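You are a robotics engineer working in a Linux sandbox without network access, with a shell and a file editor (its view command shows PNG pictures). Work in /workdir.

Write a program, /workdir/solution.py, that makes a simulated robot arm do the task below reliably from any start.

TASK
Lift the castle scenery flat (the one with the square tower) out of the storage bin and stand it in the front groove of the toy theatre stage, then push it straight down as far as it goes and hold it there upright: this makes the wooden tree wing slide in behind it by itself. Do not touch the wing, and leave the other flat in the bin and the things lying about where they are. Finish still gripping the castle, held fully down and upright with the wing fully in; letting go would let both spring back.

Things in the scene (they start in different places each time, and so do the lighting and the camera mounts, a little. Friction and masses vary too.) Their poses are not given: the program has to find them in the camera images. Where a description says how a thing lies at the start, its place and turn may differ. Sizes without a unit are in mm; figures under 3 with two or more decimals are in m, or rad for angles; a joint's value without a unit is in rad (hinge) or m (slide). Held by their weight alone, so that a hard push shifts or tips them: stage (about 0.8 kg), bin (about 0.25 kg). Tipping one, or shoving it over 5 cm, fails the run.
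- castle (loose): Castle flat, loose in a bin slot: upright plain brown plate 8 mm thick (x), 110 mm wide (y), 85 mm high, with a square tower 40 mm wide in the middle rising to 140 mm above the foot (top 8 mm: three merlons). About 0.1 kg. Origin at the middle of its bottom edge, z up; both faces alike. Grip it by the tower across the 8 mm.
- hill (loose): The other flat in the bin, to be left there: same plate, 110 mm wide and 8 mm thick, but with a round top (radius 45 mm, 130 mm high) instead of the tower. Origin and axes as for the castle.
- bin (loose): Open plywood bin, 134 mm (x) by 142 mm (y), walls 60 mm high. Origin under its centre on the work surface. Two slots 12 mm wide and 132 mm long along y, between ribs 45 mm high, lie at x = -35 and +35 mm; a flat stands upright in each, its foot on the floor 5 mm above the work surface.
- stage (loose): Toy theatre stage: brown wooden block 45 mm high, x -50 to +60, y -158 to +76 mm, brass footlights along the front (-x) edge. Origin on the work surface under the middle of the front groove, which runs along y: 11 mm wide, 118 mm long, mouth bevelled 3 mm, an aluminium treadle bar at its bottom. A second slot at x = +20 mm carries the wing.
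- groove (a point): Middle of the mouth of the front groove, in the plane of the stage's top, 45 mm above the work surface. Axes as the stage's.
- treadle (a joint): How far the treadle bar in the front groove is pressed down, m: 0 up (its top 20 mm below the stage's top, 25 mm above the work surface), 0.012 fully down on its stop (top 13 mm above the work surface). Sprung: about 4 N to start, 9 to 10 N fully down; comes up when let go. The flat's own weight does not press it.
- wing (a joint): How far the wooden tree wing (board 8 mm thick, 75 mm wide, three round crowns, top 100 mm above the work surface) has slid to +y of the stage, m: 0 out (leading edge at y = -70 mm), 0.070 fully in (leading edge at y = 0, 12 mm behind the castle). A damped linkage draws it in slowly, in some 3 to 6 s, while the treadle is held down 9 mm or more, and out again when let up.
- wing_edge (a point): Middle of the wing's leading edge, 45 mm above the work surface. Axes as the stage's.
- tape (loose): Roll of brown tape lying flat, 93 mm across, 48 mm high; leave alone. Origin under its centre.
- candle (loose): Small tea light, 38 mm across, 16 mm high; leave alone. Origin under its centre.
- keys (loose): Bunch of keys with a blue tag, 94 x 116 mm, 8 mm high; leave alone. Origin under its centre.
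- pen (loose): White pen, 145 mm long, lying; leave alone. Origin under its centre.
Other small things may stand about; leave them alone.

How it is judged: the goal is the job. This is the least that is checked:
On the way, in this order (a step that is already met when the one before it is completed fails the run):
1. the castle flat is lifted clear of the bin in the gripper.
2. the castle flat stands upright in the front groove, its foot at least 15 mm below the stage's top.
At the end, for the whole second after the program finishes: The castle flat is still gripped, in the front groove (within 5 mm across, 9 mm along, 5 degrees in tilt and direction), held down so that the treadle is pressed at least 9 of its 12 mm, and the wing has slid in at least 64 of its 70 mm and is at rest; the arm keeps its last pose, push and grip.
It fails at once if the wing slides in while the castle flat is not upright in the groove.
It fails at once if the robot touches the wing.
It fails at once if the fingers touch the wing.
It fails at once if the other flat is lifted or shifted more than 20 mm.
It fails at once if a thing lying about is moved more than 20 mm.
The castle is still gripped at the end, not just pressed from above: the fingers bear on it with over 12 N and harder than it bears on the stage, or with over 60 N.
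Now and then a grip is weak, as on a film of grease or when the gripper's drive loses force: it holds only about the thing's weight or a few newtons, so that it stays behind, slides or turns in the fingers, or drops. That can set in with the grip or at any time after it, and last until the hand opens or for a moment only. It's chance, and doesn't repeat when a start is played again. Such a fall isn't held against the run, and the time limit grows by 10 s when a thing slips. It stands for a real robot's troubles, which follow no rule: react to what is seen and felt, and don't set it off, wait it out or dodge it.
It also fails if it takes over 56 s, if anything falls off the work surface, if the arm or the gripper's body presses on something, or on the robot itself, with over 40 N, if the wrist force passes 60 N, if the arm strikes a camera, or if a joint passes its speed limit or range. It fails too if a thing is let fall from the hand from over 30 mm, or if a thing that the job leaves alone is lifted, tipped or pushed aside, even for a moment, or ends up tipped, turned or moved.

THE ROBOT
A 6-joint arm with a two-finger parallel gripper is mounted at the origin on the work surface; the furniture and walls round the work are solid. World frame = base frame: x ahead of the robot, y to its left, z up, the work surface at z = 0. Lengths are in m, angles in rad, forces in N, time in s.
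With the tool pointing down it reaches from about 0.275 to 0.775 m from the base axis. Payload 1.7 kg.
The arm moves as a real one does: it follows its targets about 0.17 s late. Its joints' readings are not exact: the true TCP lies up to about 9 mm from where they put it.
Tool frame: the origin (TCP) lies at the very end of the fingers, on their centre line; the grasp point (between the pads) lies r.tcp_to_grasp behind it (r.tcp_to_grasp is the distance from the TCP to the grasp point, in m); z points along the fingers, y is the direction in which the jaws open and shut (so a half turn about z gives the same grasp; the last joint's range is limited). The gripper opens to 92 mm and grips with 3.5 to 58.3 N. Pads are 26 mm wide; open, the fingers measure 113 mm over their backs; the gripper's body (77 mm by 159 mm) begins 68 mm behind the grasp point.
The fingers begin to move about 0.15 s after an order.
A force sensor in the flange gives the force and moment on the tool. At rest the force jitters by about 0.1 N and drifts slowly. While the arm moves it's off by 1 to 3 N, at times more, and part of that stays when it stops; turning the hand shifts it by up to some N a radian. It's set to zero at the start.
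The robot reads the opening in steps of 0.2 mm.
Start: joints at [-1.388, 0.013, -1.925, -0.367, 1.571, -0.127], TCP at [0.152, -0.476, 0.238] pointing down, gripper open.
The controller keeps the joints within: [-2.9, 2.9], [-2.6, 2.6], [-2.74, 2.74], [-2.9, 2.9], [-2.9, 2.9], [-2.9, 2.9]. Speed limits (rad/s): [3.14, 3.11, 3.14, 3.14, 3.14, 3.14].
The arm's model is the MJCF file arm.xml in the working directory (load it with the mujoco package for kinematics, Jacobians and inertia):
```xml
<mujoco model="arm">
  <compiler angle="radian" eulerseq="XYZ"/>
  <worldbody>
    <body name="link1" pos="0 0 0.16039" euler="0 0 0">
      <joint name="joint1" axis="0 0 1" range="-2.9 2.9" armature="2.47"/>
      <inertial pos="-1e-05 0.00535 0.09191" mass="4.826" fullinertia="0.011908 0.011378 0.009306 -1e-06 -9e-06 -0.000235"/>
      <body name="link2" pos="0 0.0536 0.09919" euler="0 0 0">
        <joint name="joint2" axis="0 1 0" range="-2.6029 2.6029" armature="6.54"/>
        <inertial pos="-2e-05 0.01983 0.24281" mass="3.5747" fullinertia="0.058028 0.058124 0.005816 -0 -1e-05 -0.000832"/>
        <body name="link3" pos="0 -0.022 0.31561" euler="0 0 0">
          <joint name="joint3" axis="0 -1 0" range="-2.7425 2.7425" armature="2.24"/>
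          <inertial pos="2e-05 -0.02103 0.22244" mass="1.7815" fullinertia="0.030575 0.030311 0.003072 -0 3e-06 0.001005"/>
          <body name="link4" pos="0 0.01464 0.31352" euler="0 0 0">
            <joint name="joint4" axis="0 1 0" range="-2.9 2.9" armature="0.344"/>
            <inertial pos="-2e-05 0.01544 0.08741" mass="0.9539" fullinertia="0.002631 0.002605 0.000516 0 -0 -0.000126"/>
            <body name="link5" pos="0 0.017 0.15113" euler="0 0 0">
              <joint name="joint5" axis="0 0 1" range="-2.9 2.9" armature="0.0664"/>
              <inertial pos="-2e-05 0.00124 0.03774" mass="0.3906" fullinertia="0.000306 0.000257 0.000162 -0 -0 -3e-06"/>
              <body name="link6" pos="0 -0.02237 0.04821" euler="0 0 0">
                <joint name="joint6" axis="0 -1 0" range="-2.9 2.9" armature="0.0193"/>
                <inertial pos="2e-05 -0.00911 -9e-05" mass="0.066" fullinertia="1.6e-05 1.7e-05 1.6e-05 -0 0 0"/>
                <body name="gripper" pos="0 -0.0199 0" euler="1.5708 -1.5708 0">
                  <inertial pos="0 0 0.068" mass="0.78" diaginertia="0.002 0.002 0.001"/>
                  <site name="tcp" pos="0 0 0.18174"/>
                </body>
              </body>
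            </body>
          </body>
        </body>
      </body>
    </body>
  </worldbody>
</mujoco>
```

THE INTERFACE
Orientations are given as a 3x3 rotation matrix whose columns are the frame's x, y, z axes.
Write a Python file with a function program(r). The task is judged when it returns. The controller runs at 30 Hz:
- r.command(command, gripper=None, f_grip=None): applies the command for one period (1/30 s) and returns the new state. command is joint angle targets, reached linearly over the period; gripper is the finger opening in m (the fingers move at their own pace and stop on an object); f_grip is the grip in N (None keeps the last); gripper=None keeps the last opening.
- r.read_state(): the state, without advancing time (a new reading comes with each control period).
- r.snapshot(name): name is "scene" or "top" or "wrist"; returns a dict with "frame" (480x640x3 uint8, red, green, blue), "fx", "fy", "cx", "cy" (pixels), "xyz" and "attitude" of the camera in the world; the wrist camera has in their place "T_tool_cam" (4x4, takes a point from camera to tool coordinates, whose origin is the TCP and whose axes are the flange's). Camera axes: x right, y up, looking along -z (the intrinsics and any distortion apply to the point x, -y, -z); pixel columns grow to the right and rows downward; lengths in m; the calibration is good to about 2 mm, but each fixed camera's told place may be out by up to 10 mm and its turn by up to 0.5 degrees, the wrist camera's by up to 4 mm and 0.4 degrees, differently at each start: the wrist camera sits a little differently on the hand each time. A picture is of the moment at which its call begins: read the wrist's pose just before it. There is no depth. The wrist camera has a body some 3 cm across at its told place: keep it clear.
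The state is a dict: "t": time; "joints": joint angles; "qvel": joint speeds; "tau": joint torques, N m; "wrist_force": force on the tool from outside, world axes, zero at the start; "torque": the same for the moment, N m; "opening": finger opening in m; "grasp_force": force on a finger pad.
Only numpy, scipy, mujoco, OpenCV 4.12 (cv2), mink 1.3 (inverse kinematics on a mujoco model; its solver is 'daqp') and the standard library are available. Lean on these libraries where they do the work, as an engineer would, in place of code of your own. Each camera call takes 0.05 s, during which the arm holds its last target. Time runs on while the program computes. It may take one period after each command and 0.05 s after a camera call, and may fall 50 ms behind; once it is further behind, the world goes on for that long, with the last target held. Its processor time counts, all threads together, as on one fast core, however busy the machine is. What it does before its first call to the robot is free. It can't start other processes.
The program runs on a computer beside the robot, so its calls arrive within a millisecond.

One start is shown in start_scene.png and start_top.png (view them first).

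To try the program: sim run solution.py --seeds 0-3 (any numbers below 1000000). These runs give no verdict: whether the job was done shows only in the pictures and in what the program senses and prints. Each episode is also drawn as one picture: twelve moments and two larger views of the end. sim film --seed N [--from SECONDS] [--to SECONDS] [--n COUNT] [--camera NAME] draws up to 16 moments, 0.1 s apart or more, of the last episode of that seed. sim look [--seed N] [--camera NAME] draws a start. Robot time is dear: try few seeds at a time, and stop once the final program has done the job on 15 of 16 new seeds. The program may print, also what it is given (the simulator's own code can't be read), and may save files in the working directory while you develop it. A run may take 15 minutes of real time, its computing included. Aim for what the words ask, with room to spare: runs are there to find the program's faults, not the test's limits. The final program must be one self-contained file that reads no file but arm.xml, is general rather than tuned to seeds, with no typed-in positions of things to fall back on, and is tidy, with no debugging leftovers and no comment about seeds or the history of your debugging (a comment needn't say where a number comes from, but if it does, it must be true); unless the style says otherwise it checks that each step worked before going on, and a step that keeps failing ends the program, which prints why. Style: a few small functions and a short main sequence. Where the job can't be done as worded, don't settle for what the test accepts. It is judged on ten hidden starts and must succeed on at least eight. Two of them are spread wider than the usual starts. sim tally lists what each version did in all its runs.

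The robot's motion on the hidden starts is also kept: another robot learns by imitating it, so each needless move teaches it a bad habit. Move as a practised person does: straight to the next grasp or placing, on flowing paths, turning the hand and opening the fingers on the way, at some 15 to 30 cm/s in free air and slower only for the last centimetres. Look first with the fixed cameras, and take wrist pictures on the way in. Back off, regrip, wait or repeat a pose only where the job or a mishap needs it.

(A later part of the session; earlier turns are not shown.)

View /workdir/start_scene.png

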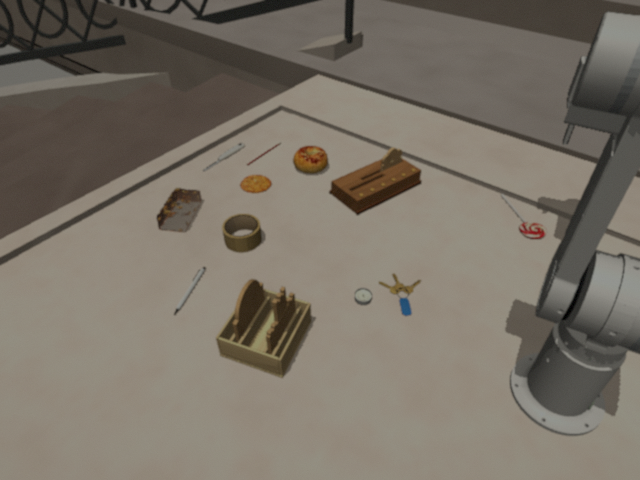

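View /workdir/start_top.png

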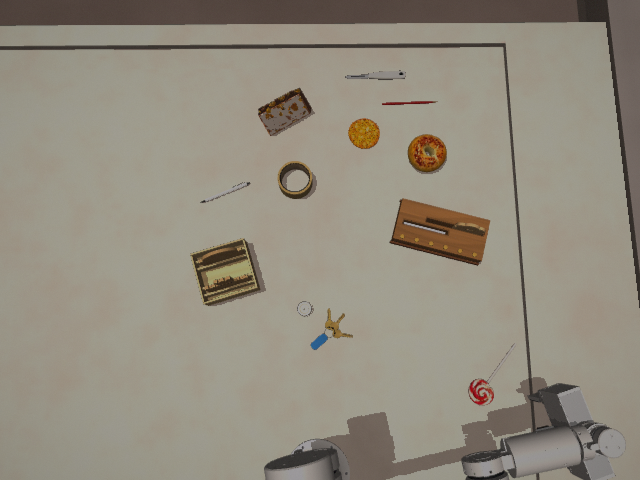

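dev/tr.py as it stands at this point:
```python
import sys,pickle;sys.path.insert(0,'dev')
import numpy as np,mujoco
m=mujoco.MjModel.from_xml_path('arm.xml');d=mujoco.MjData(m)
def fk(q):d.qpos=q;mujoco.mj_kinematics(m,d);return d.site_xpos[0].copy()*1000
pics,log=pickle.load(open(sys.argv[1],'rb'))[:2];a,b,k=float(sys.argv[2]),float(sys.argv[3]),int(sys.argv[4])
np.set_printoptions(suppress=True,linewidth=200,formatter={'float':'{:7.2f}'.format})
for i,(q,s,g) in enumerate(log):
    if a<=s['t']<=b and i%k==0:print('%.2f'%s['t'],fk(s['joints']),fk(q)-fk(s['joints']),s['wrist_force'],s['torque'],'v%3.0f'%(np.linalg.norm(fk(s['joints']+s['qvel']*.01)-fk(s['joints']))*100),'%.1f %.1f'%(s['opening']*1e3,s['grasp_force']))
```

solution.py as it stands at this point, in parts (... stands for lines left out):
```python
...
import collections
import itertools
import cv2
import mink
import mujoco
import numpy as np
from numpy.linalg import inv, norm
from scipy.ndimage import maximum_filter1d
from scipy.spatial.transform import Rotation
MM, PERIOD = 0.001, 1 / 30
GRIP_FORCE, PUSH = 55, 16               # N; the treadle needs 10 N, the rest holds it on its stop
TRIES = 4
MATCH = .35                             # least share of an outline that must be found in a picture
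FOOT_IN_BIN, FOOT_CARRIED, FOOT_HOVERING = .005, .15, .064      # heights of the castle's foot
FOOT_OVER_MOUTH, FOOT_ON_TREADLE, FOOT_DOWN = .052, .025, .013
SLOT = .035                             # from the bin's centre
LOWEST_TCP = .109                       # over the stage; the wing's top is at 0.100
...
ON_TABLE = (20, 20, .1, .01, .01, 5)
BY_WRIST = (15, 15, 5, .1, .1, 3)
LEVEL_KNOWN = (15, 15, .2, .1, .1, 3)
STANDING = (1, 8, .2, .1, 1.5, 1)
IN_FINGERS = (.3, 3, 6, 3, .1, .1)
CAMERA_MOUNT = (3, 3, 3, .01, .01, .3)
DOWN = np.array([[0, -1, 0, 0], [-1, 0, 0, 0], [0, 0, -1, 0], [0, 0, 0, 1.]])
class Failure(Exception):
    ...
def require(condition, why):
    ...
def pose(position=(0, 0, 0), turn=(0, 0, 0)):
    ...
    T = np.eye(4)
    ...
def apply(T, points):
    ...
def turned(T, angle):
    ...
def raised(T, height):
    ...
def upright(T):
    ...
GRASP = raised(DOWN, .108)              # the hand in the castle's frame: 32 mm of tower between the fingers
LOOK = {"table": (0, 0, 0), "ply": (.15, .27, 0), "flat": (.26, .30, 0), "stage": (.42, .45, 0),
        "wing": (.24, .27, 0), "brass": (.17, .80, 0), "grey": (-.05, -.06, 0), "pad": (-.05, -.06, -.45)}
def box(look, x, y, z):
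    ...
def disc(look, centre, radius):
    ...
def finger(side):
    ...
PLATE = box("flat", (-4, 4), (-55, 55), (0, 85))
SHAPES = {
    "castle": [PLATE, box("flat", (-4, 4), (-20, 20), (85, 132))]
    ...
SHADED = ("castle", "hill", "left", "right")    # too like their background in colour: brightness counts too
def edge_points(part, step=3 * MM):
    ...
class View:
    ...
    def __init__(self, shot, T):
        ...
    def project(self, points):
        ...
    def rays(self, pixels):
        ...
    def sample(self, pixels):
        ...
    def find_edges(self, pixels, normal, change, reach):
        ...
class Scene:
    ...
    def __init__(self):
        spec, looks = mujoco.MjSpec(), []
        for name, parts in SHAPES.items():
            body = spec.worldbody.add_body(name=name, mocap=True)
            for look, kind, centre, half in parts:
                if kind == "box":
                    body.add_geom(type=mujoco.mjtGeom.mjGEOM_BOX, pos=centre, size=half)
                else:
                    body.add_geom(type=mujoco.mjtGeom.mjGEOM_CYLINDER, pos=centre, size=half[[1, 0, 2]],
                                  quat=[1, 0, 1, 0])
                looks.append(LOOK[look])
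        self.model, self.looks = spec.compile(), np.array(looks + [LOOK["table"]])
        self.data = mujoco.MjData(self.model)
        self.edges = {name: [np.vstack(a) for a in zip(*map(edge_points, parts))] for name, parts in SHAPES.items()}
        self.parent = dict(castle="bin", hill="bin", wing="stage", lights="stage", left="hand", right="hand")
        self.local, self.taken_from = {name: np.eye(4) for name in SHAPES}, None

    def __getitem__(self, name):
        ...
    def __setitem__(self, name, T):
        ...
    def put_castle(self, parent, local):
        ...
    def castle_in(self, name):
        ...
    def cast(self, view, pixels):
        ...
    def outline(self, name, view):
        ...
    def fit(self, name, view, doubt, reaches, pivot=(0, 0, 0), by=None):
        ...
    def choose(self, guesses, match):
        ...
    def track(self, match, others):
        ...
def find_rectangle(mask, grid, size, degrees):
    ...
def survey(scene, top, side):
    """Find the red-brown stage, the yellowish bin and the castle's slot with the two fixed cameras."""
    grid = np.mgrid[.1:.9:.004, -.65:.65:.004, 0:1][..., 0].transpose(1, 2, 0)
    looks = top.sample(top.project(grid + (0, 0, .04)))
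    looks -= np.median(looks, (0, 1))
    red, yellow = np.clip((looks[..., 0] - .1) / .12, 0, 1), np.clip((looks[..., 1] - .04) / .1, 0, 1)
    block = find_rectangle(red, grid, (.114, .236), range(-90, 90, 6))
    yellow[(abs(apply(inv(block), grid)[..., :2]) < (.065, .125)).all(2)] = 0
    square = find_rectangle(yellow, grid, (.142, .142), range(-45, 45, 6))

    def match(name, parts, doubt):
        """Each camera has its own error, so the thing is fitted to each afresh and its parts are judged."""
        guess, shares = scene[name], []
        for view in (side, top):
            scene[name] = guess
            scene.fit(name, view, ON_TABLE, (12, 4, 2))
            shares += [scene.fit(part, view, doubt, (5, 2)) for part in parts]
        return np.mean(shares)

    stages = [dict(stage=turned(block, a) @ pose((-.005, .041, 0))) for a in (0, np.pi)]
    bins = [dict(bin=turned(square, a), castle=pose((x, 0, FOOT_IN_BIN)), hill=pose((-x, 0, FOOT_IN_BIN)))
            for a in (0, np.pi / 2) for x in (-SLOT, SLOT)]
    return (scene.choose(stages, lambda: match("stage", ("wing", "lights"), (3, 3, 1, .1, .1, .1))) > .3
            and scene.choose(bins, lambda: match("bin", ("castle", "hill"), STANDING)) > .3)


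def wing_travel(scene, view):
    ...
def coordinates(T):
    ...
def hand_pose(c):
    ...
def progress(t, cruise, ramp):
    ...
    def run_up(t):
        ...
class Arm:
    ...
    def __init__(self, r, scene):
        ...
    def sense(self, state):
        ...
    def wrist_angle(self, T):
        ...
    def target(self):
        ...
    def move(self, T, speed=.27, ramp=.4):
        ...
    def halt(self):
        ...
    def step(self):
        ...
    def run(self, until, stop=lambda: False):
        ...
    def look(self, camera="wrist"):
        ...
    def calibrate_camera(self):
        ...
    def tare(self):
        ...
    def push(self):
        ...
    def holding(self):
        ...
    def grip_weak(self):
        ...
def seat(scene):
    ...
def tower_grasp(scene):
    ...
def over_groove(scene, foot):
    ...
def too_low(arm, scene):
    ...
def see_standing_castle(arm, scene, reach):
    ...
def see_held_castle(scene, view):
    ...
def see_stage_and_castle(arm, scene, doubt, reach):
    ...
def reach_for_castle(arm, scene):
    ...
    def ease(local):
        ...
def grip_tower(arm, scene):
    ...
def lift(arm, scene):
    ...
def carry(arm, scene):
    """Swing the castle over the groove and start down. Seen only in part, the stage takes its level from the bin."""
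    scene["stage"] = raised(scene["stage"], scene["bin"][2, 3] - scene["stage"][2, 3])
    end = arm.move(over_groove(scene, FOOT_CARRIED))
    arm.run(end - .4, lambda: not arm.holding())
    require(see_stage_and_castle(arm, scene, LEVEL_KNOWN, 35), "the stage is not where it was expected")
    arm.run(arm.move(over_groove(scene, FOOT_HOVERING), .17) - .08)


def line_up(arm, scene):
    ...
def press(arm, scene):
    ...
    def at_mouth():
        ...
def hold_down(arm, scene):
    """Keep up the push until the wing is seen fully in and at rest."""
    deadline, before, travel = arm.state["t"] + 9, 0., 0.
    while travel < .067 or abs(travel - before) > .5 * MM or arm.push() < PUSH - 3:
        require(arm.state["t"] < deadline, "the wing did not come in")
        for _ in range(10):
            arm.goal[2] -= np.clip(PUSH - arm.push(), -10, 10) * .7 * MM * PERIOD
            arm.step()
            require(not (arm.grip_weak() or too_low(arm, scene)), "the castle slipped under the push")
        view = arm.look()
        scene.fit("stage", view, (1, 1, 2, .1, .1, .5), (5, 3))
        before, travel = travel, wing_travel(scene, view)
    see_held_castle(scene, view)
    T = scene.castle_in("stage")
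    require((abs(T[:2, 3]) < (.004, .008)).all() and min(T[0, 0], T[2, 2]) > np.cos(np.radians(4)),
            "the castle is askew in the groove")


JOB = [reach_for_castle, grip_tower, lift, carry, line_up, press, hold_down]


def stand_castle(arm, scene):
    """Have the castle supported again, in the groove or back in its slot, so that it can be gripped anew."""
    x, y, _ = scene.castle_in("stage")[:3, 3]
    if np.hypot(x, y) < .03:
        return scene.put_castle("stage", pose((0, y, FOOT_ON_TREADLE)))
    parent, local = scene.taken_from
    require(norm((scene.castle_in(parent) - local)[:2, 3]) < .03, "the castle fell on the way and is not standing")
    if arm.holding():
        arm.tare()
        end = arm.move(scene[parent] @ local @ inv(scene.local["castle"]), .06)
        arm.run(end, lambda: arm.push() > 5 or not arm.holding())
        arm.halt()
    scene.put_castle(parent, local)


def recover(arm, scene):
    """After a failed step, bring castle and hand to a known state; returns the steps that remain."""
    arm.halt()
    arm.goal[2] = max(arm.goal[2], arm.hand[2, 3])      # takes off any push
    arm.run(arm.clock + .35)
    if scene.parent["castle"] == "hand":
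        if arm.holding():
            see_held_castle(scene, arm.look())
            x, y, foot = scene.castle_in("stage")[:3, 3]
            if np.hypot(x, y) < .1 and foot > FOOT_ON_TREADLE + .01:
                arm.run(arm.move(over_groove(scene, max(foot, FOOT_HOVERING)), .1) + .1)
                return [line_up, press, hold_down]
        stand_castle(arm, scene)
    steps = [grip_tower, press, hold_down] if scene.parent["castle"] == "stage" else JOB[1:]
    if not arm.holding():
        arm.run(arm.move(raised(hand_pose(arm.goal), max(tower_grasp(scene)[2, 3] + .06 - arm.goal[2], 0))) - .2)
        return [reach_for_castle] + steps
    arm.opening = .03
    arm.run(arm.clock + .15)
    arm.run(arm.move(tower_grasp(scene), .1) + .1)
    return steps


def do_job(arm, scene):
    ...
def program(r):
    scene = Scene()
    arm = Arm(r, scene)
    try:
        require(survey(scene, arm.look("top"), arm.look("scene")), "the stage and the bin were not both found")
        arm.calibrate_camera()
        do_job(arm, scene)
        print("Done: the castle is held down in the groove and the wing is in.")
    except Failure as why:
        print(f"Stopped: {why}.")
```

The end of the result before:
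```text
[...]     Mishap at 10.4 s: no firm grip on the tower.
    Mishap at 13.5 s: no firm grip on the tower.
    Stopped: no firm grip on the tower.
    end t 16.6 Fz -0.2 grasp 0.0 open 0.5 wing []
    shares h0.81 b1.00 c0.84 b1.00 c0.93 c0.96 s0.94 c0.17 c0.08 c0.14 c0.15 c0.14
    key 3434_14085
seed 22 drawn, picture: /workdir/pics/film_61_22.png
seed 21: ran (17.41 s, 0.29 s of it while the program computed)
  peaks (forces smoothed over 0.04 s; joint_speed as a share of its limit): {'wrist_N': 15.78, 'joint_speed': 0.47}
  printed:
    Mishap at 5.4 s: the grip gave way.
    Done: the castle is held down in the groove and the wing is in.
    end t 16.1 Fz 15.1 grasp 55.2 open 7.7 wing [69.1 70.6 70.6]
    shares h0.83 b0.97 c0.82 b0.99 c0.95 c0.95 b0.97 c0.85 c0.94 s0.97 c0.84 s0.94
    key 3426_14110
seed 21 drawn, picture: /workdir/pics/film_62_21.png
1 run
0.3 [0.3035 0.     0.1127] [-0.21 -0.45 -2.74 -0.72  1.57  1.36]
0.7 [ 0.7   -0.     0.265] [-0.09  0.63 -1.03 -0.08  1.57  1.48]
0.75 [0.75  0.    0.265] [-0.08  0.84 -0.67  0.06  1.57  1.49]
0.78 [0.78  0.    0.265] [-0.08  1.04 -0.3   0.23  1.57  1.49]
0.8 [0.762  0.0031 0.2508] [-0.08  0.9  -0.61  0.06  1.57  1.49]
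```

```bash
cd /workdir; python dev/tr.py data/run_3264_14004.pkl 5.9 12 5; python - <<'E'
s=open('solution.py').read()
def rep(a,b):
    global s
    assert s.count(a)==1,a
    s=s.replace(a,b)
rep('''        stand_castle(arm, scene)
''','''        stand_castle(arm, scene)
    else:
        require(arm.state["opening"] > 5 * MM, "the fingers shut on nothing, so the castle must have fallen over")
''')
rep('''    arm.run(arm.move(over_groove(scene, FOOT_HOVERING), .17) - .08)''','''    arm.run(arm.move(over_groove(scene, FOOT_HOVERING), .17) - .08, lambda: not arm.holding())''')
rep('''            "the castle is askew in the groove")
''','''            "the castle is askew in the groove")
    print(f"Done: the castle is held down with {arm.push():.0f} N and the wing is {travel / MM:.0f} mm in.")
''')
rep('''        print("Done: the castle is held down in the groove and the wing is in.")
''','')
open('solution.py','w').write(s)
E
sed -n '1,36p;/the job$/,$p' solution.py; awk 'length>120' solution.py; wc -l solution.py
```

```text
5.96 [ 571.91  219.18  158.20] [   1.14    0.33   29.59] [  -0.71   -1.45   -0.56] [   0.02    0.02   -0.07] v186 7.7 55.0
6.12 [ 571.42  219.05  188.70] [   1.64    0.46   28.00] [  -0.97   -2.16   -0.77] [  -0.00    0.03   -0.07] v234 8.0 3.5
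6.29 [ 574.10  219.77  214.87] [  -1.05   -0.26    1.83] [  -0.31   -1.03   -0.02] [   0.03   -0.04   -0.06] v 31 8.0 3.5
6.51 [ 572.15  219.25  214.06] [   0.90    0.26    2.63] [   0.45   -2.53   -0.95] [   0.02   -0.01   -0.09] v  3 8.0 3.5
6.67 [ 572.62  219.36  214.80] [   0.45    0.15   -0.35] [   0.35   -2.81   -0.93] [   0.02   -0.02   -0.10] v  2 8.0 3.5
6.84 [ 573.66  219.65  215.59] [  -0.56   -0.12   -8.90] [  -0.19   -2.31   -1.42] [   0.03    0.00   -0.08] v 17 8.0 3.5
7.01 [ 573.81  219.87  209.76] [  -0.67   -0.31  -13.06] [  -0.66   -1.56   -0.99] [   0.03    0.01   -0.06] v 77 8.0 3.5
7.17 [ 573.01  219.76  196.73] [   0.16   -0.17  -10.03] [   0.35   -1.34   -1.11] [   0.01    0.00   -0.04] v 69 8.0 3.5
7.34 [ 573.19  219.68  186.31] [   0.03   -0.07   -9.61] [   0.08   -2.32   -0.92] [   0.02   -0.02   -0.06] v 59 8.0 3.5
7.51 [ 573.25  219.66  176.25] [   0.00   -0.03   -9.55] [   0.37   -1.11   -0.85] [   0.02   -0.01   -0.05] v 61 8.0 3.5
7.67 [ 573.29  219.66  166.16] [   0.01    0.00   -9.46] [   0.55   -1.66    0.13] [   0.01   -0.04   -0.05] v 61 8.0 3.5
7.84 [ 573.77  219.79  156.76] [  -0.44   -0.10   -8.06] [  -0.89   -2.19   -2.11] [   0.06    0.26   -0.08] v 50 7.7 55.0
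8.01 [ 572.80  219.55  148.67] [   0.53    0.14    0.00] [  -0.50   -1.97   -0.22] [   0.01   -0.02   -0.07] v 12 13.3 0.0
8.18 [ 573.67  219.77  149.08] [  -0.38   -0.11   -4.14] [  -0.38   -1.98    0.28] [   0.02   -0.01   -0.07] v  6 29.5 0.0
8.34 [ 573.94  219.84  144.75] [  -0.76   -0.25  -12.61] [  -0.24   -1.21    1.14] [   0.01   -0.01   -0.05] v 58 30.0 0.0
8.51 [ 573.11  219.68  131.13] [  -0.03   -0.16  -10.50] [   1.46   -1.48   -0.38] [   0.01    0.01   -0.03] v 93 30.0 0.0
8.68 [ 572.27  219.82  119.97] [   0.78   -0.31   -1.86] [  -0.02   -0.73   -0.51] [   0.02   -0.00   -0.02] v 36 30.0 0.0
8.89 [ 572.95  220.16  118.55] [   0.10   -0.66   -0.44] [  -0.07   -1.29   -0.43] [   0.02    0.02   -0.05] v  3 30.0 0.0
9.06 [ 572.79  220.17  118.34] [  -0.67   -2.99   -0.16] [  -0.30   -1.43   -0.26] [   0.03    0.00   -0.05] v  9 30.0 0.0
9.22 [ 570.74  218.01  115.46] [  -0.03   -4.28    2.82] [   0.24   -1.67   -0.44] [   0.02    0.01   -0.07] v 37 30.0 0.0
9.39 [ 570.02  214.47  116.31] [   0.60   -0.97    1.99] [   0.14   -1.95    0.29] [   0.00   -0.02   -0.06] v 21 30.0 0.0
9.56 [ 570.58  213.76  117.95] [   0.04   -0.26    0.34] [  -0.48   -1.45   -1.17] [   0.03   -0.01   -0.05] v  1 7.7 55.0
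9.72 [ 570.49  213.62  117.99] [   0.14   -0.11    2.74] [  -0.70   -1.58   -1.47] [   0.01   -0.01   -0.07] v  2 7.7 55.0
9.89 [ 570.16  213.43  120.23] [   0.46    0.07    2.13] [  -0.36   -1.68   -1.47] [   0.02    0.02   -0.07] v 16 8.0 14.6
10.06 [ 569.87  213.35  121.49] [   0.75    0.15    0.88] [   0.18   -1.44   -2.18] [   0.02    0.03   -0.05] v  4 8.0 14.6
10.28 [ 570.42  213.50  122.16] [   0.21    0.02    0.07] [   0.97   -1.62   -1.55] [   0.02    0.00   -0.05] v  1 8.0 14.6
10.44 [ 570.51  213.52  122.26] [   0.20    0.16   -1.88] [   0.33   -1.59   -1.68] [   0.02    0.02   -0.04] v  1 8.0 14.6
10.61 [ 571.05  213.35  122.47] [  -0.22    0.56   -4.65] [   0.22   -1.92   -1.28] [   0.01    0.02   -0.06] v 12 8.0 14.6
10.78 [ 571.78  213.04  119.84] [  -0.93    0.92   -2.60] [  -0.47   -1.59   -1.63] [   0.02   -0.01   -0.07] v 18 8.0 14.6
10.94 [ 571.92  212.91  118.32] [  -1.06    1.05   -1.08] [   0.68   -1.79   -0.27] [   0.02    0.01   -0.06] v  3 9.0 0.0
11.11 [ 572.11  212.90  118.45] [  -1.28    1.01   -1.09] [   0.50   -2.31   -0.50] [   0.02    0.02   -0.06] v  1 28.8 0.0
11.28 [ 571.67  213.10  118.09] [  -0.96    0.58   -0.20] [   0.31   -2.09    0.29] [   0.03    0.00   -0.06] v  6 30.0 0.0
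11.44 [ 571.00  213.41  117.46] [  -0.37    0.11    0.80] [   0.16   -1.90    0.19] [   0.02    0.01   -0.07] v  6 30.0 0.0
11.61 [ 570.67  213.72  117.20] [  -0.05   -0.22    1.09] [   0.21   -2.17    0.62] [   0.02   -0.02   -0.07] v  1 30.0 0.0
11.82 [ 570.55  213.84  117.12] [   0.07   -0.46    1.20] [   0.38   -1.98    0.53] [   0.01   -0.02   -0.08] v  1 30.0 0.0
11.99 [ 570.34  213.80  117.46] [   0.24   -1.04    0.97] [   0.29   -2.08    0.39] [   0.01   -0.01   -0.07] v  7 30.0 0.0
"""Take the castle flat from the bin, stand it in the stage's front groove and hold it down until the wing is in.

Things are located by matching block models of them to colour edges: first in the fixed cameras, then in
wrist pictures taken on the way. The push is force controlled. A castle that slips is gripped again.
"""
import collections
import itertools

import cv2
import mink
import mujoco
import numpy as np
from numpy.linalg import inv, norm
from scipy.ndimage import maximum_filter1d
from scipy.spatial.transform import Rotation

MM, PERIOD = 0.001, 1 / 30
GRIP_FORCE, PUSH = 55, 16               # N; the treadle needs 10 N, the rest holds it on its stop
TRIES = 4
MATCH = .35                             # least share of an outline that must be found in a picture
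FOOT_IN_BIN, FOOT_CARRIED, FOOT_HOVERING = .005, .15, .064      # heights of the castle's foot
FOOT_OVER_MOUTH, FOOT_ON_TREADLE, FOOT_DOWN = .052, .025, .013
SLOT = .035                             # from the bin's centre
LOWEST_TCP = .109                       # over the stage; the wing's top is at 0.100

# How unsure a pose is along (mm) and about (degrees) the thing's own axes.
ON_TABLE = (20, 20, .1, .01, .01, 5)
BY_WRIST = (15, 15, 5, .1, .1, 3)
LEVEL_KNOWN = (15, 15, .2, .1, .1, 3)
STANDING = (1, 8, .2, .1, 1.5, 1)
IN_FINGERS = (.3, 3, 6, 3, .1, .1)
CAMERA_MOUNT = (3, 3, 3, .01, .01, .3)

DOWN = np.array([[0, -1, 0, 0], [-1, 0, 0, 0], [0, 0, -1, 0], [0, 0, 0, 1.]])


# ---------------------------------------------------------------- the job

def seat(scene):
    """The castle's pose in its parent if it stood upright in the middle of its slot or groove."""
    x, y, _ = scene.local["castle"][:3, 3]
    place = (np.sign(x) * SLOT, y, FOOT_IN_BIN) if scene.parent["castle"] == "bin" else (0, y, FOOT_ON_TREADLE)
    return pose(place, (0, 0, np.pi * (scene.local["castle"][0, 0] < 0)))


def tower_grasp(scene):
    return upright(scene[scene.parent["castle"]]) @ seat(scene) @ GRASP


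def over_groove(scene, foot):
    """The hand pose that holds the castle upright in line with the groove, its foot at this height."""
    return raised(upright(scene["stage"]), foot) @ inv(scene.local["castle"])


def too_low(arm, scene):
    return arm.target()[2] - scene["stage"][2, 3] < LOWEST_TCP


def see_standing_castle(arm, scene, reach):
    """Update the standing castle, which may lean, and what it stands in; returns whether both were seen."""
    view, leaning = arm.look(), [dict(castle=seat(scene) @ pose(turn=(0, a, 0))) for a in (-.1, -.05, .05, .1)]
    return (scene.fit(scene.parent["castle"], view, BY_WRIST, (reach, 6, 3)) > MATCH
            and scene.track(lambda: scene.fit("castle", view, STANDING, (12, 4, 3)), leaning) > MATCH)


def see_held_castle(scene, view):
    """Update how the castle sits in the fingers, where it may have slid."""
    slid = [dict(castle=inv(raised(GRASP, z))) for z in (-.02, -.01, .01, .02)]
    scene.track(lambda: scene.fit("castle", view, IN_FINGERS, (12, 5, 3), pivot=(0, 0, .12)), slid)


def see_stage_and_castle(arm, scene, doubt, reach):
    require(arm.holding(), "the castle has left the hand")
    view = arm.look()
    share = scene.fit("stage", view, doubt, (reach, 6, 3))
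    see_held_castle(scene, view)
    return share > MATCH


def reach_for_castle(arm, scene):
    """Swing over the castle and start down, the camera towards the wing's end if the last joint allows."""
    def ease(local):
        grasp = scene[scene.parent["castle"]] @ local @ GRASP
        return abs(arm.wrist_angle(grasp)) < 2.78, -grasp[:3, 0] @ scene["stage"][:3, 1]
    scene.local["castle"] = max((turned(seat(scene), a) for a in (0, np.pi)), key=ease)
    arm.opening = .045
    arm.run(arm.move(raised(tower_grasp(scene), .08)) - .2)
    see_standing_castle(arm, scene, 35)
    arm.move(tower_grasp(scene), .13)
    arm.run(arm.clock + .35)


def grip_tower(arm, scene):
    require(see_standing_castle(arm, scene, 14), "the castle is not standing where it was expected")
    arm.tare()
    bumped = arm.run(arm.move(tower_grasp(scene), .1, .3) - .05, lambda: arm.push() > 8)
    require(not bumped, "the fingers ran into something")
    arm.opening = 0
    require(arm.run(arm.clock + .9, lambda: not arm.grip_weak()), "no firm grip on the tower")
    scene.taken_from = scene.parent["castle"], seat(scene)
    scene.put_castle("hand", inv(GRASP))


def lift(arm, scene):
    """Draw the castle up out of its slot, checking by feel and by sight that it comes along."""
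    end = arm.move(raised(hand_pose(arm.goal), FOOT_CARRIED - FOOT_IN_BIN), .22, .6)
    require(not arm.run(arm.clock + .55, arm.grip_weak), "the grip gave way")
    see_held_castle(scene, arm.look())
    require(norm((scene.local["castle"] @ GRASP)[:3, 3]) < 7 * MM, "the castle slipped as it was lifted")
    require(not arm.run(end - .5, arm.grip_weak), "the grip gave way")


def carry(arm, scene):
    """Swing the castle over the groove and start down. Seen only in part, the stage takes its level from the bin."""
    scene["stage"] = raised(scene["stage"], scene["bin"][2, 3] - scene["stage"][2, 3])
    end = arm.move(over_groove(scene, FOOT_CARRIED))
    arm.run(end - .4, lambda: not arm.holding())
    require(see_stage_and_castle(arm, scene, LEVEL_KNOWN, 35), "the stage is not where it was expected")
    arm.run(arm.move(over_groove(scene, FOOT_HOVERING), .17) - .08, lambda: not arm.holding())


def line_up(arm, scene):
    """Bring the foot to just over the groove's mouth; a large correction is checked by another look."""
    for _ in range(3):
        require(see_stage_and_castle(arm, scene, BY_WRIST, 20), "the stage is not where it was expected")
        correction = (over_groove(scene, FOOT_HOVERING) - hand_pose(arm.goal))[:3, 3]
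        if (abs(correction) < (.005, .006, .012)).all():
            arm.run(arm.move(over_groove(scene, FOOT_OVER_MOUTH), .06, .25) - .12)
            return arm.tare()
        arm.run(arm.move(over_groove(scene, FOOT_HOVERING)) + .15)
    raise Failure("the castle could not be lined up with the groove")


def press(arm, scene):
    """Lower the castle through the groove's mouth and on to the treadle's stop."""
    def at_mouth():
        return scene.castle_in("stage")[2, 3] > FOOT_ON_TREADLE + .005
    end = arm.move(over_groove(scene, FOOT_DOWN - .002), .045, .3)
    arm.run(end, lambda: arm.push() > (9 if at_mouth() else PUSH) or too_low(arm, scene))
    arm.halt()
    require(not at_mouth(), "the castle's foot caught on the groove's mouth")


def hold_down(arm, scene):
    """Keep up the push until the wing is seen fully in and at rest."""
    deadline, before, travel = arm.state["t"] + 9, 0., 0.
    while travel < .067 or abs(travel - before) > .5 * MM or arm.push() < PUSH - 3:
        require(arm.state["t"] < deadline, "the wing did not come in")
        for _ in range(10):
            arm.goal[2] -= np.clip(PUSH - arm.push(), -10, 10) * .7 * MM * PERIOD
            arm.step()
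            require(not (arm.grip_weak() or too_low(arm, scene)), "the castle slipped under the push")
        view = arm.look()
        scene.fit("stage", view, (1, 1, 2, .1, .1, .5), (5, 3))
        before, travel = travel, wing_travel(scene, view)
    see_held_castle(scene, view)
    T = scene.castle_in("stage")
    require((abs(T[:2, 3]) < (.004, .008)).all() and min(T[0, 0], T[2, 2]) > np.cos(np.radians(4)),
            "the castle is askew in the groove")
    print(f"Done: the castle is held down with {arm.push():.0f} N and the wing is {travel / MM:.0f} mm in.")


JOB = [reach_for_castle, grip_tower, lift, carry, line_up, press, hold_down]


def stand_castle(arm, scene):
    """Have the castle supported again, in the groove or back in its slot, so that it can be gripped anew."""
    x, y, _ = scene.castle_in("stage")[:3, 3]
    if np.hypot(x, y) < .03:
        return scene.put_castle("stage", pose((0, y, FOOT_ON_TREADLE)))
    parent, local = scene.taken_from
    require(norm((scene.castle_in(parent) - local)[:2, 3]) < .03, "the castle fell on the way and is not standing")
    if arm.holding():
        arm.tare()
        end = arm.move(scene[parent] @ local @ inv(scene.local["castle"]), .06)
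        arm.run(end, lambda: arm.push() > 5 or not arm.holding())
        arm.halt()
    scene.put_castle(parent, local)


def recover(arm, scene):
    """After a failed step, bring castle and hand to a known state; returns the steps that remain."""
    arm.halt()
    arm.goal[2] = max(arm.goal[2], arm.hand[2, 3])      # takes off any push
    arm.run(arm.clock + .35)
    if scene.parent["castle"] == "hand":
        if arm.holding():
            see_held_castle(scene, arm.look())
            x, y, foot = scene.castle_in("stage")[:3, 3]
            if np.hypot(x, y) < .1 and foot > FOOT_ON_TREADLE + .01:
                arm.run(arm.move(over_groove(scene, max(foot, FOOT_HOVERING)), .1) + .1)
                return [line_up, press, hold_down]
        stand_castle(arm, scene)
    else:
        require(arm.state["opening"] > 5 * MM, "the fingers shut on nothing, so the castle must have fallen over")
    steps = [grip_tower, press, hold_down] if scene.parent["castle"] == "stage" else JOB[1:]
    if not arm.holding():
        arm.run(arm.move(raised(hand_pose(arm.goal), max(tower_grasp(scene)[2, 3] + .06 - arm.goal[2], 0))) - .2)
        return [reach_for_castle] + steps
    arm.opening = .03
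    arm.run(arm.clock + .15)
    arm.run(arm.move(tower_grasp(scene), .1) + .1)
    return steps


def do_job(arm, scene):
    steps = JOB
    for tries_left in reversed(range(TRIES)):
        try:
            for step in steps:
                step(arm, scene)
            return
        except Failure as why:
            require(tries_left, why)
            print(f"Mishap at {arm.state['t']:.1f} s: {why}.")
            steps = recover(arm, scene)


def program(r):
    scene = Scene()
    arm = Arm(r, scene)
    try:
        require(survey(scene, arm.look("top"), arm.look("scene")), "the stage and the bin were not both found")
        arm.calibrate_camera()
        do_job(arm, scene)
    except Failure as why:
        print(f"Stopped: {why}.")
633 solution.py
```

```bash
cd /workdir; python - <<'E'
s=open('solution.py').read()
def rep(a,b):
    global s
    assert s.count(a)==1,a
    s=s.replace(a,b)
i=s.index('def stand_castle');j=s.index('def do_job')
s=s[:i]+'''# ---------------------------------------------------------------- after a mishap

def hover(arm, scene):
    arm.run(arm.move(over_groove(scene, max(scene.castle_in("stage")[2, 3], FOOT_HOVERING)), .1) + .1)


def put_back(arm, scene):
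    """Stand a badly held castle on the floor of its slot again."""
    def over_slot(foot):
        return raised(upright(scene["bin"]) @ scene.slot, foot - FOOT_IN_BIN) @ inv(scene.local["castle"])
    if scene.castle_in("bin")[2, 3] > FOOT_AT_RIBS - .005:
        arm.run(arm.move(over_slot(FOOT_AT_RIBS + .012), .1) + .15)
        scene.fit("bin", arm.look(), BY_WRIST, (12, 4, 3))
        arm.run(arm.move(over_slot(FOOT_AT_RIBS + .005)))
    arm.tare()
    arm.run(arm.move(over_slot(FOOT_IN_BIN), .05, .25) + .1, lambda: arm.push() > 8 or not arm.holding())
    arm.halt()
    see_held_castle(scene, arm.look())
    require(arm.holding() and scene.castle_in("bin")[2, 3] < FOOT_IN_BIN + .012, "the castle did not go back in")
    scene.put_castle("bin", scene.slot)


def loosen(arm, scene):
    """Open round the standing castle and slide back to the right place on the tower."""
    arm.opening = .03
    arm.run(arm.clock + .15)
    arm.run(arm.move(tower_grasp(scene), .1) + .1)


def back_off(arm, scene):
    rise = max(tower_grasp(scene)[2, 3] + .06 - arm.goal[2], 0)
    arm.run(arm.move(raised(hand_pose(arm.goal), rise)) - .2)


def recover(arm, scene):
    """Stop, take off any push and see where the castle is; returns the steps that lead on from there."""
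    arm.halt()
    arm.goal[2] = max(arm.goal[2], arm.hand[2, 3])
    arm.run(arm.clock + .35)
    if scene.parent["castle"] != "hand":
        require(arm.state["opening"] > 5 * MM, "the fingers shut on nothing, so the castle must have fallen over")
    else:
        if arm.holding():
            see_held_castle(scene, arm.look())
        x, y, foot = scene.castle_in("stage")[:3, 3]
        if norm((scene.castle_in("bin") - scene.slot)[:2, 3]) < .03:
            if arm.holding():
                return [put_back, loosen] + JOB[1:]
            scene.put_castle("bin", scene.slot)
        elif arm.holding() and foot > FOOT_ON_TREADLE + .01:
            return [hover, line_up, press, hold_down]
        else:
            require(np.hypot(x, y) < .02 and foot < FOOT_CARRIED / 2, "the castle fell on the way to the groove")
            scene.put_castle("stage", pose((0, y, FOOT_ON_TREADLE)))
    steps = JOB[1:] if scene.parent["castle"] == "bin" else [grip_tower, press, hold_down]
    return ([loosen] if arm.holding() else [back_off, reach_for_castle]) + steps


# ---------------------------------------------------------------- main sequence

JOB = [reach_for_castle, grip_tower, lift, carry, line_up, press, hold_down]


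'''+s[j:]
rep('''JOB = [reach_for_castle, grip_tower, lift, carry, line_up, press, hold_down]


# ---------------------------------------------------------------- after''','# ---------------------------------------------------------------- after')
rep('''    scene.taken_from = scene.parent["castle"], seat(scene)
''','''    if scene.parent["castle"] == "bin":
        scene.slot = seat(scene)
''')
rep('''        self.local, self.taken_from = {name: np.eye(4) for name in SHAPES}, None
''','''        self.local = {name: np.eye(4) for name in SHAPES}
        self.slot = None                # the castle's pose in the bin when it was taken
''')
rep('''FOOT_IN_BIN, FOOT_CARRIED, FOOT_HOVERING = .005, .15, .064      # heights of the castle's foot
FOOT_OVER_MOUTH, FOOT_ON_TREADLE, FOOT_DOWN = .052, .025, .013
SLOT = .035                             # from the bin's centre
LOWEST_TCP = .109                       # over the stage; the wing's top is at 0.100
''','''SLOT_X = .035                           # of the slots from the bin's centre
LOWEST_TCP = .109                       # over the stage; the wing's top is at 0.100

# Heights of the castle's foot above the work surface.
FOOT_IN_BIN, FOOT_AT_RIBS, FOOT_CARRIED = .005, .045, .15
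FOOT_HOVERING, FOOT_OVER_MOUTH, FOOT_ON_TREADLE, FOOT_DOWN = .064, .052, .025, .013
''')
rep('(-SLOT, SLOT)','(-SLOT_X, SLOT_X)');rep('* SLOT, y','* SLOT_X, y');rep('TRIES = 4','TRIES = 5')
rep('(.005, .006, .012)','(.005, .005, .012)')
open('solution.py','w').write(s)
E
. dev/mk.sh
mk "_inject('lift','drive',.7)" 23;  python dev/tr.py data/run_3264_14004.pkl 5.9 11 4
mk "_inject('lift','drive',.1)" 28
mk "_inject('carry','grease',.1)" 24
```

```text
== _inject('lift','drive',.7)
seed 23: ran (20.17 s, 0.24 s of it while the program computed)
  peaks (forces smoothed over 0.04 s; joint_speed as a share of its limit): {'wrist_N': 16.83, 'joint_speed': 0.23}
  printed:
    Mishap at 6.0 s: the grip gave way.
    Done: the castle is held down with 16 N and the wing is 70 mm in.
    end t 18.9 Fz 14.7 grasp 55.3 open 7.7 wing [67.7 69.9 69.9]
    shares h0.81 b0.98 c0.89 b1.00 c0.88 c0.93 c0.89 b0.98 c0.91 b1.00 c0.88 c0.90
    key 3264_14004
seed 23 drawn, picture: /workdir/pics/film_63_23.png
5.91 [ 571.90  219.17  158.20] [   1.16    0.33   29.57] [  -0.28   -2.14   -0.54] [   0.02    0.02   -0.06] v187 7.7 55.0
6.04 [ 571.53  219.08  181.39] [   1.54    0.42   35.28] [  -1.11   -2.30   -1.80] [   0.00   -0.05   -0.09] v206 8.0 3.5
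6.17 [ 573.89  219.70  209.55] [  -0.82   -0.20    7.12] [   0.17   -2.25    0.18] [   0.04    0.01   -0.06] v141 8.0 3.5
6.31 [ 573.06  219.47  214.82] [   0.00    0.03    1.85] [   0.43   -1.33   -1.12] [   0.02    0.01   -0.04] v 25 8.0 3.5
6.49 [ 572.24  219.26  214.20] [   0.83    0.24    2.30] [   0.45   -2.18   -0.77] [   0.02   -0.01   -0.07] v  7 8.0 3.5
6.62 [ 572.56  219.35  214.70] [   0.54    0.17   -1.79] [   0.34   -2.74   -1.23] [   0.03   -0.01   -0.08] v  2 8.0 3.5
6.76 [ 573.78  219.69  215.52] [  -0.60   -0.12  -12.36] [  -0.41   -2.18   -1.28] [   0.02   -0.00   -0.07] v 20 8.0 3.5
6.89 [ 574.26  220.16  209.11] [  -0.96   -0.53  -19.11] [  -0.58   -2.40   -0.14] [   0.03   -0.01   -0.09] v102 8.0 3.5
7.03 [ 573.26  219.81  193.30] [   0.15   -0.12  -15.18] [  -0.12   -2.17   -1.46] [   0.03    0.01   -0.08] v119 8.0 3.5
7.16 [ 572.95  219.66  179.98] [   0.51    0.06   -8.13] [   0.03   -1.56   -1.01] [   0.02   -0.02   -0.04] v 78 8.0 3.5
7.29 [ 573.07  219.66  172.89] [   0.40    0.07   -2.08] [   0.44   -2.08   -1.38] [   0.02   -0.01   -0.06] v 29 8.0 3.5
7.42 [ 573.45  219.75  171.38] [   0.02   -0.03   -0.57] [   0.46   -1.83   -1.46] [   0.02   -0.01   -0.06] v  4 8.0 3.5
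7.61 [ 573.70  219.79  171.50] [  -0.29   -0.08   -0.86] [   0.34   -1.94   -1.09] [   0.02   -0.01   -0.07] v  1 8.0 3.5
7.74 [ 573.58  219.77  171.11] [  -0.77   -0.21   -2.10] [   0.27   -2.00   -0.58] [   0.02   -0.02   -0.05] v  6 8.0 3.5
7.88 [ 573.01  219.62  169.37] [  -1.25   -0.32   -3.20] [  -0.53   -1.74   -0.53] [   0.02   -0.03   -0.06] v 21 8.0 3.5
8.01 [ 571.90  219.31  166.61] [  -0.74   -0.17   -2.05] [  -0.24   -1.94   -0.81] [   0.01   -0.02   -0.07] v 23 8.0 3.5
8.14 [ 571.13  219.10  164.67] [  -0.03    0.02   -0.32] [   0.03   -1.86   -1.08] [   0.02   -0.01   -0.06] v  7 8.0 3.5
8.28 [ 571.19  219.11  164.38] [  -0.09    0.02   -2.48] [  -0.05   -2.06   -0.71] [   0.02   -0.01   -0.08] v  3 8.0 3.5
8.41 [ 571.48  219.21  162.63] [  -0.38   -0.08   -7.01] [  -0.19   -2.24   -0.92] [   0.03    0.00   -0.08] v 30 8.0 3.5
8.54 [ 571.22  219.13  156.74] [  -0.12   -0.00   -7.78] [   0.47   -1.44   -0.59] [   0.01   -0.01   -0.06] v 53 8.0 3.5
8.68 [ 570.98  219.05  149.73] [   0.12    0.07   -7.44] [   0.13   -0.67   -1.47] [   0.01   -0.01   -0.03] v 51 8.0 3.5
8.81 [ 571.06  219.08  143.24] [   0.04    0.05   -7.62] [  -0.72   -1.99   -1.67] [   0.02    0.00   -0.05] v 49 8.0 3.5
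8.94 [ 571.12  219.06  136.72] [  -0.02    0.06   -7.76] [   0.24   -1.93   -1.43] [   0.03   -0.00   -0.06] v 50 8.0 3.5
9.07 [ 571.12  219.07  130.10] [  -0.02    0.06   -7.61] [   0.30   -1.49   -1.43] [   0.02    0.00   -0.06] v 50 8.0 3.5
9.21 [ 571.03  219.04  123.69] [   0.07    0.09   -4.22] [  -0.30   -1.35   -1.02] [   0.03    0.01   -0.06] v 43 8.0 3.5
9.34 [ 570.82  218.98  119.80] [   0.28    0.15   -0.42] [  -0.31   -1.96   -1.56] [   0.03   -0.00   -0.06] v 11 8.0 3.5
9.53 [ 571.20  219.08  119.63] [  -0.10    0.04   -0.26] [  -0.60   -1.95   -0.99] [   0.02   -0.01   -0.07] v  1 7.7 55.0
9.66 [ 571.40  219.13  119.85] [  -0.32   -0.02   -0.52] [  -0.67   -1.97    0.12] [   0.02   -0.01   -0.07] v  1 20.3 0.0
9.79 [ 571.37  219.13  119.81] [  -0.44   -0.09   -0.72] [  -0.58   -1.83    0.35] [   0.02   -0.00   -0.07] v  1 29.5 0.0
9.93 [ 571.37  219.18  119.82] [  -0.61   -0.24   -1.04] [  -0.86   -1.87    0.36] [   0.02   -0.01   -0.07] v  4 30.0 0.0
10.06 [ 571.20  219.52  119.51] [  -0.51   -0.62   -0.85] [  -0.13   -1.45   -0.46] [   0.02    0.01   -0.05] v  5 30.0 0.0
10.19 [ 571.07  219.73  119.24] [  -0.38   -0.83   -0.60] [   0.23   -1.57    0.28] [   0.02   -0.01   -0.05] v  3 30.0 0.0
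10.38 [ 570.57  219.69  118.77] [   0.12   -0.81   -0.14] [   0.16   -1.86   -0.22] [   0.03    0.01   -0.06] v  1 30.0 0.0
10.51 [ 570.49  219.69  118.70] [   0.23   -0.92   -0.23] [   0.39   -1.67   -0.33] [   0.02    0.01   -0.06] v  0 30.0 0.0
10.64 [ 570.48  219.71  118.71] [   0.26   -1.05   -0.37] [   0.53   -1.65   -0.19] [   0.02    0.01   -0.06] v  1 30.0 0.0
10.78 [ 570.31  219.67  118.41] [   0.43   -1.02   -0.09] [   0.25   -1.69   -0.36] [   0.01    0.00   -0.07] v  5 30.0 0.0
10.91 [ 570.20  219.63  118.09] [   0.54   -0.98    0.24] [   0.14   -2.07   -0.59] [   0.03    0.02   -0.07] v  3 17.4 0.0
== _inject('lift','drive',.1)
seed 28: ran (17.22 s, 0.28 s of it while the program computed)
  peaks (forces smoothed over 0.04 s; joint_speed as a share of its limit): {'wrist_N': 15.34, 'joint_speed': 0.23}
  printed:
    Mishap at 5.5 s: the grip gave way.
    Done: the castle is held down with 15 N and the wing is 71 mm in.
    end t 15.9 Fz 15.3 grasp 55.2 open 7.7 wing [67.9 70.6 70.6]
    shares h0.87 b0.99 c0.88 b0.98 c0.89 c0.94 c0.95 b1.00 c0.91 c0.92 s0.78 c0.91
    key 3131_13757
seed 28 drawn, picture: /workdir/pics/film_64_28.png
== _inject('carry','grease',.1)
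seed 24: ran (19.07 s, 0.28 s of it while the program computed)
  peaks (forces smoothed over 0.04 s; joint_speed as a share of its limit): {'wrist_N': 16.01, 'joint_speed': 0.25}
  printed:
    Mishap at 12.4 s: the castle slipped under the push.
    Done: the castle is held down with 16 N and the wing is 71 mm in.
    end t 17.8 Fz 15.4 grasp 55.1 open 7.7 wing [66.1 70.6 70.8]
    shares h0.85 b0.99 c0.89 b0.99 c0.79 c0.94 s0.96 c0.84 s0.94 c0.88 s0.86 s0.82
    key 3404_13779
seed 24 drawn, picture: /workdir/pics/film_65_24.png
```

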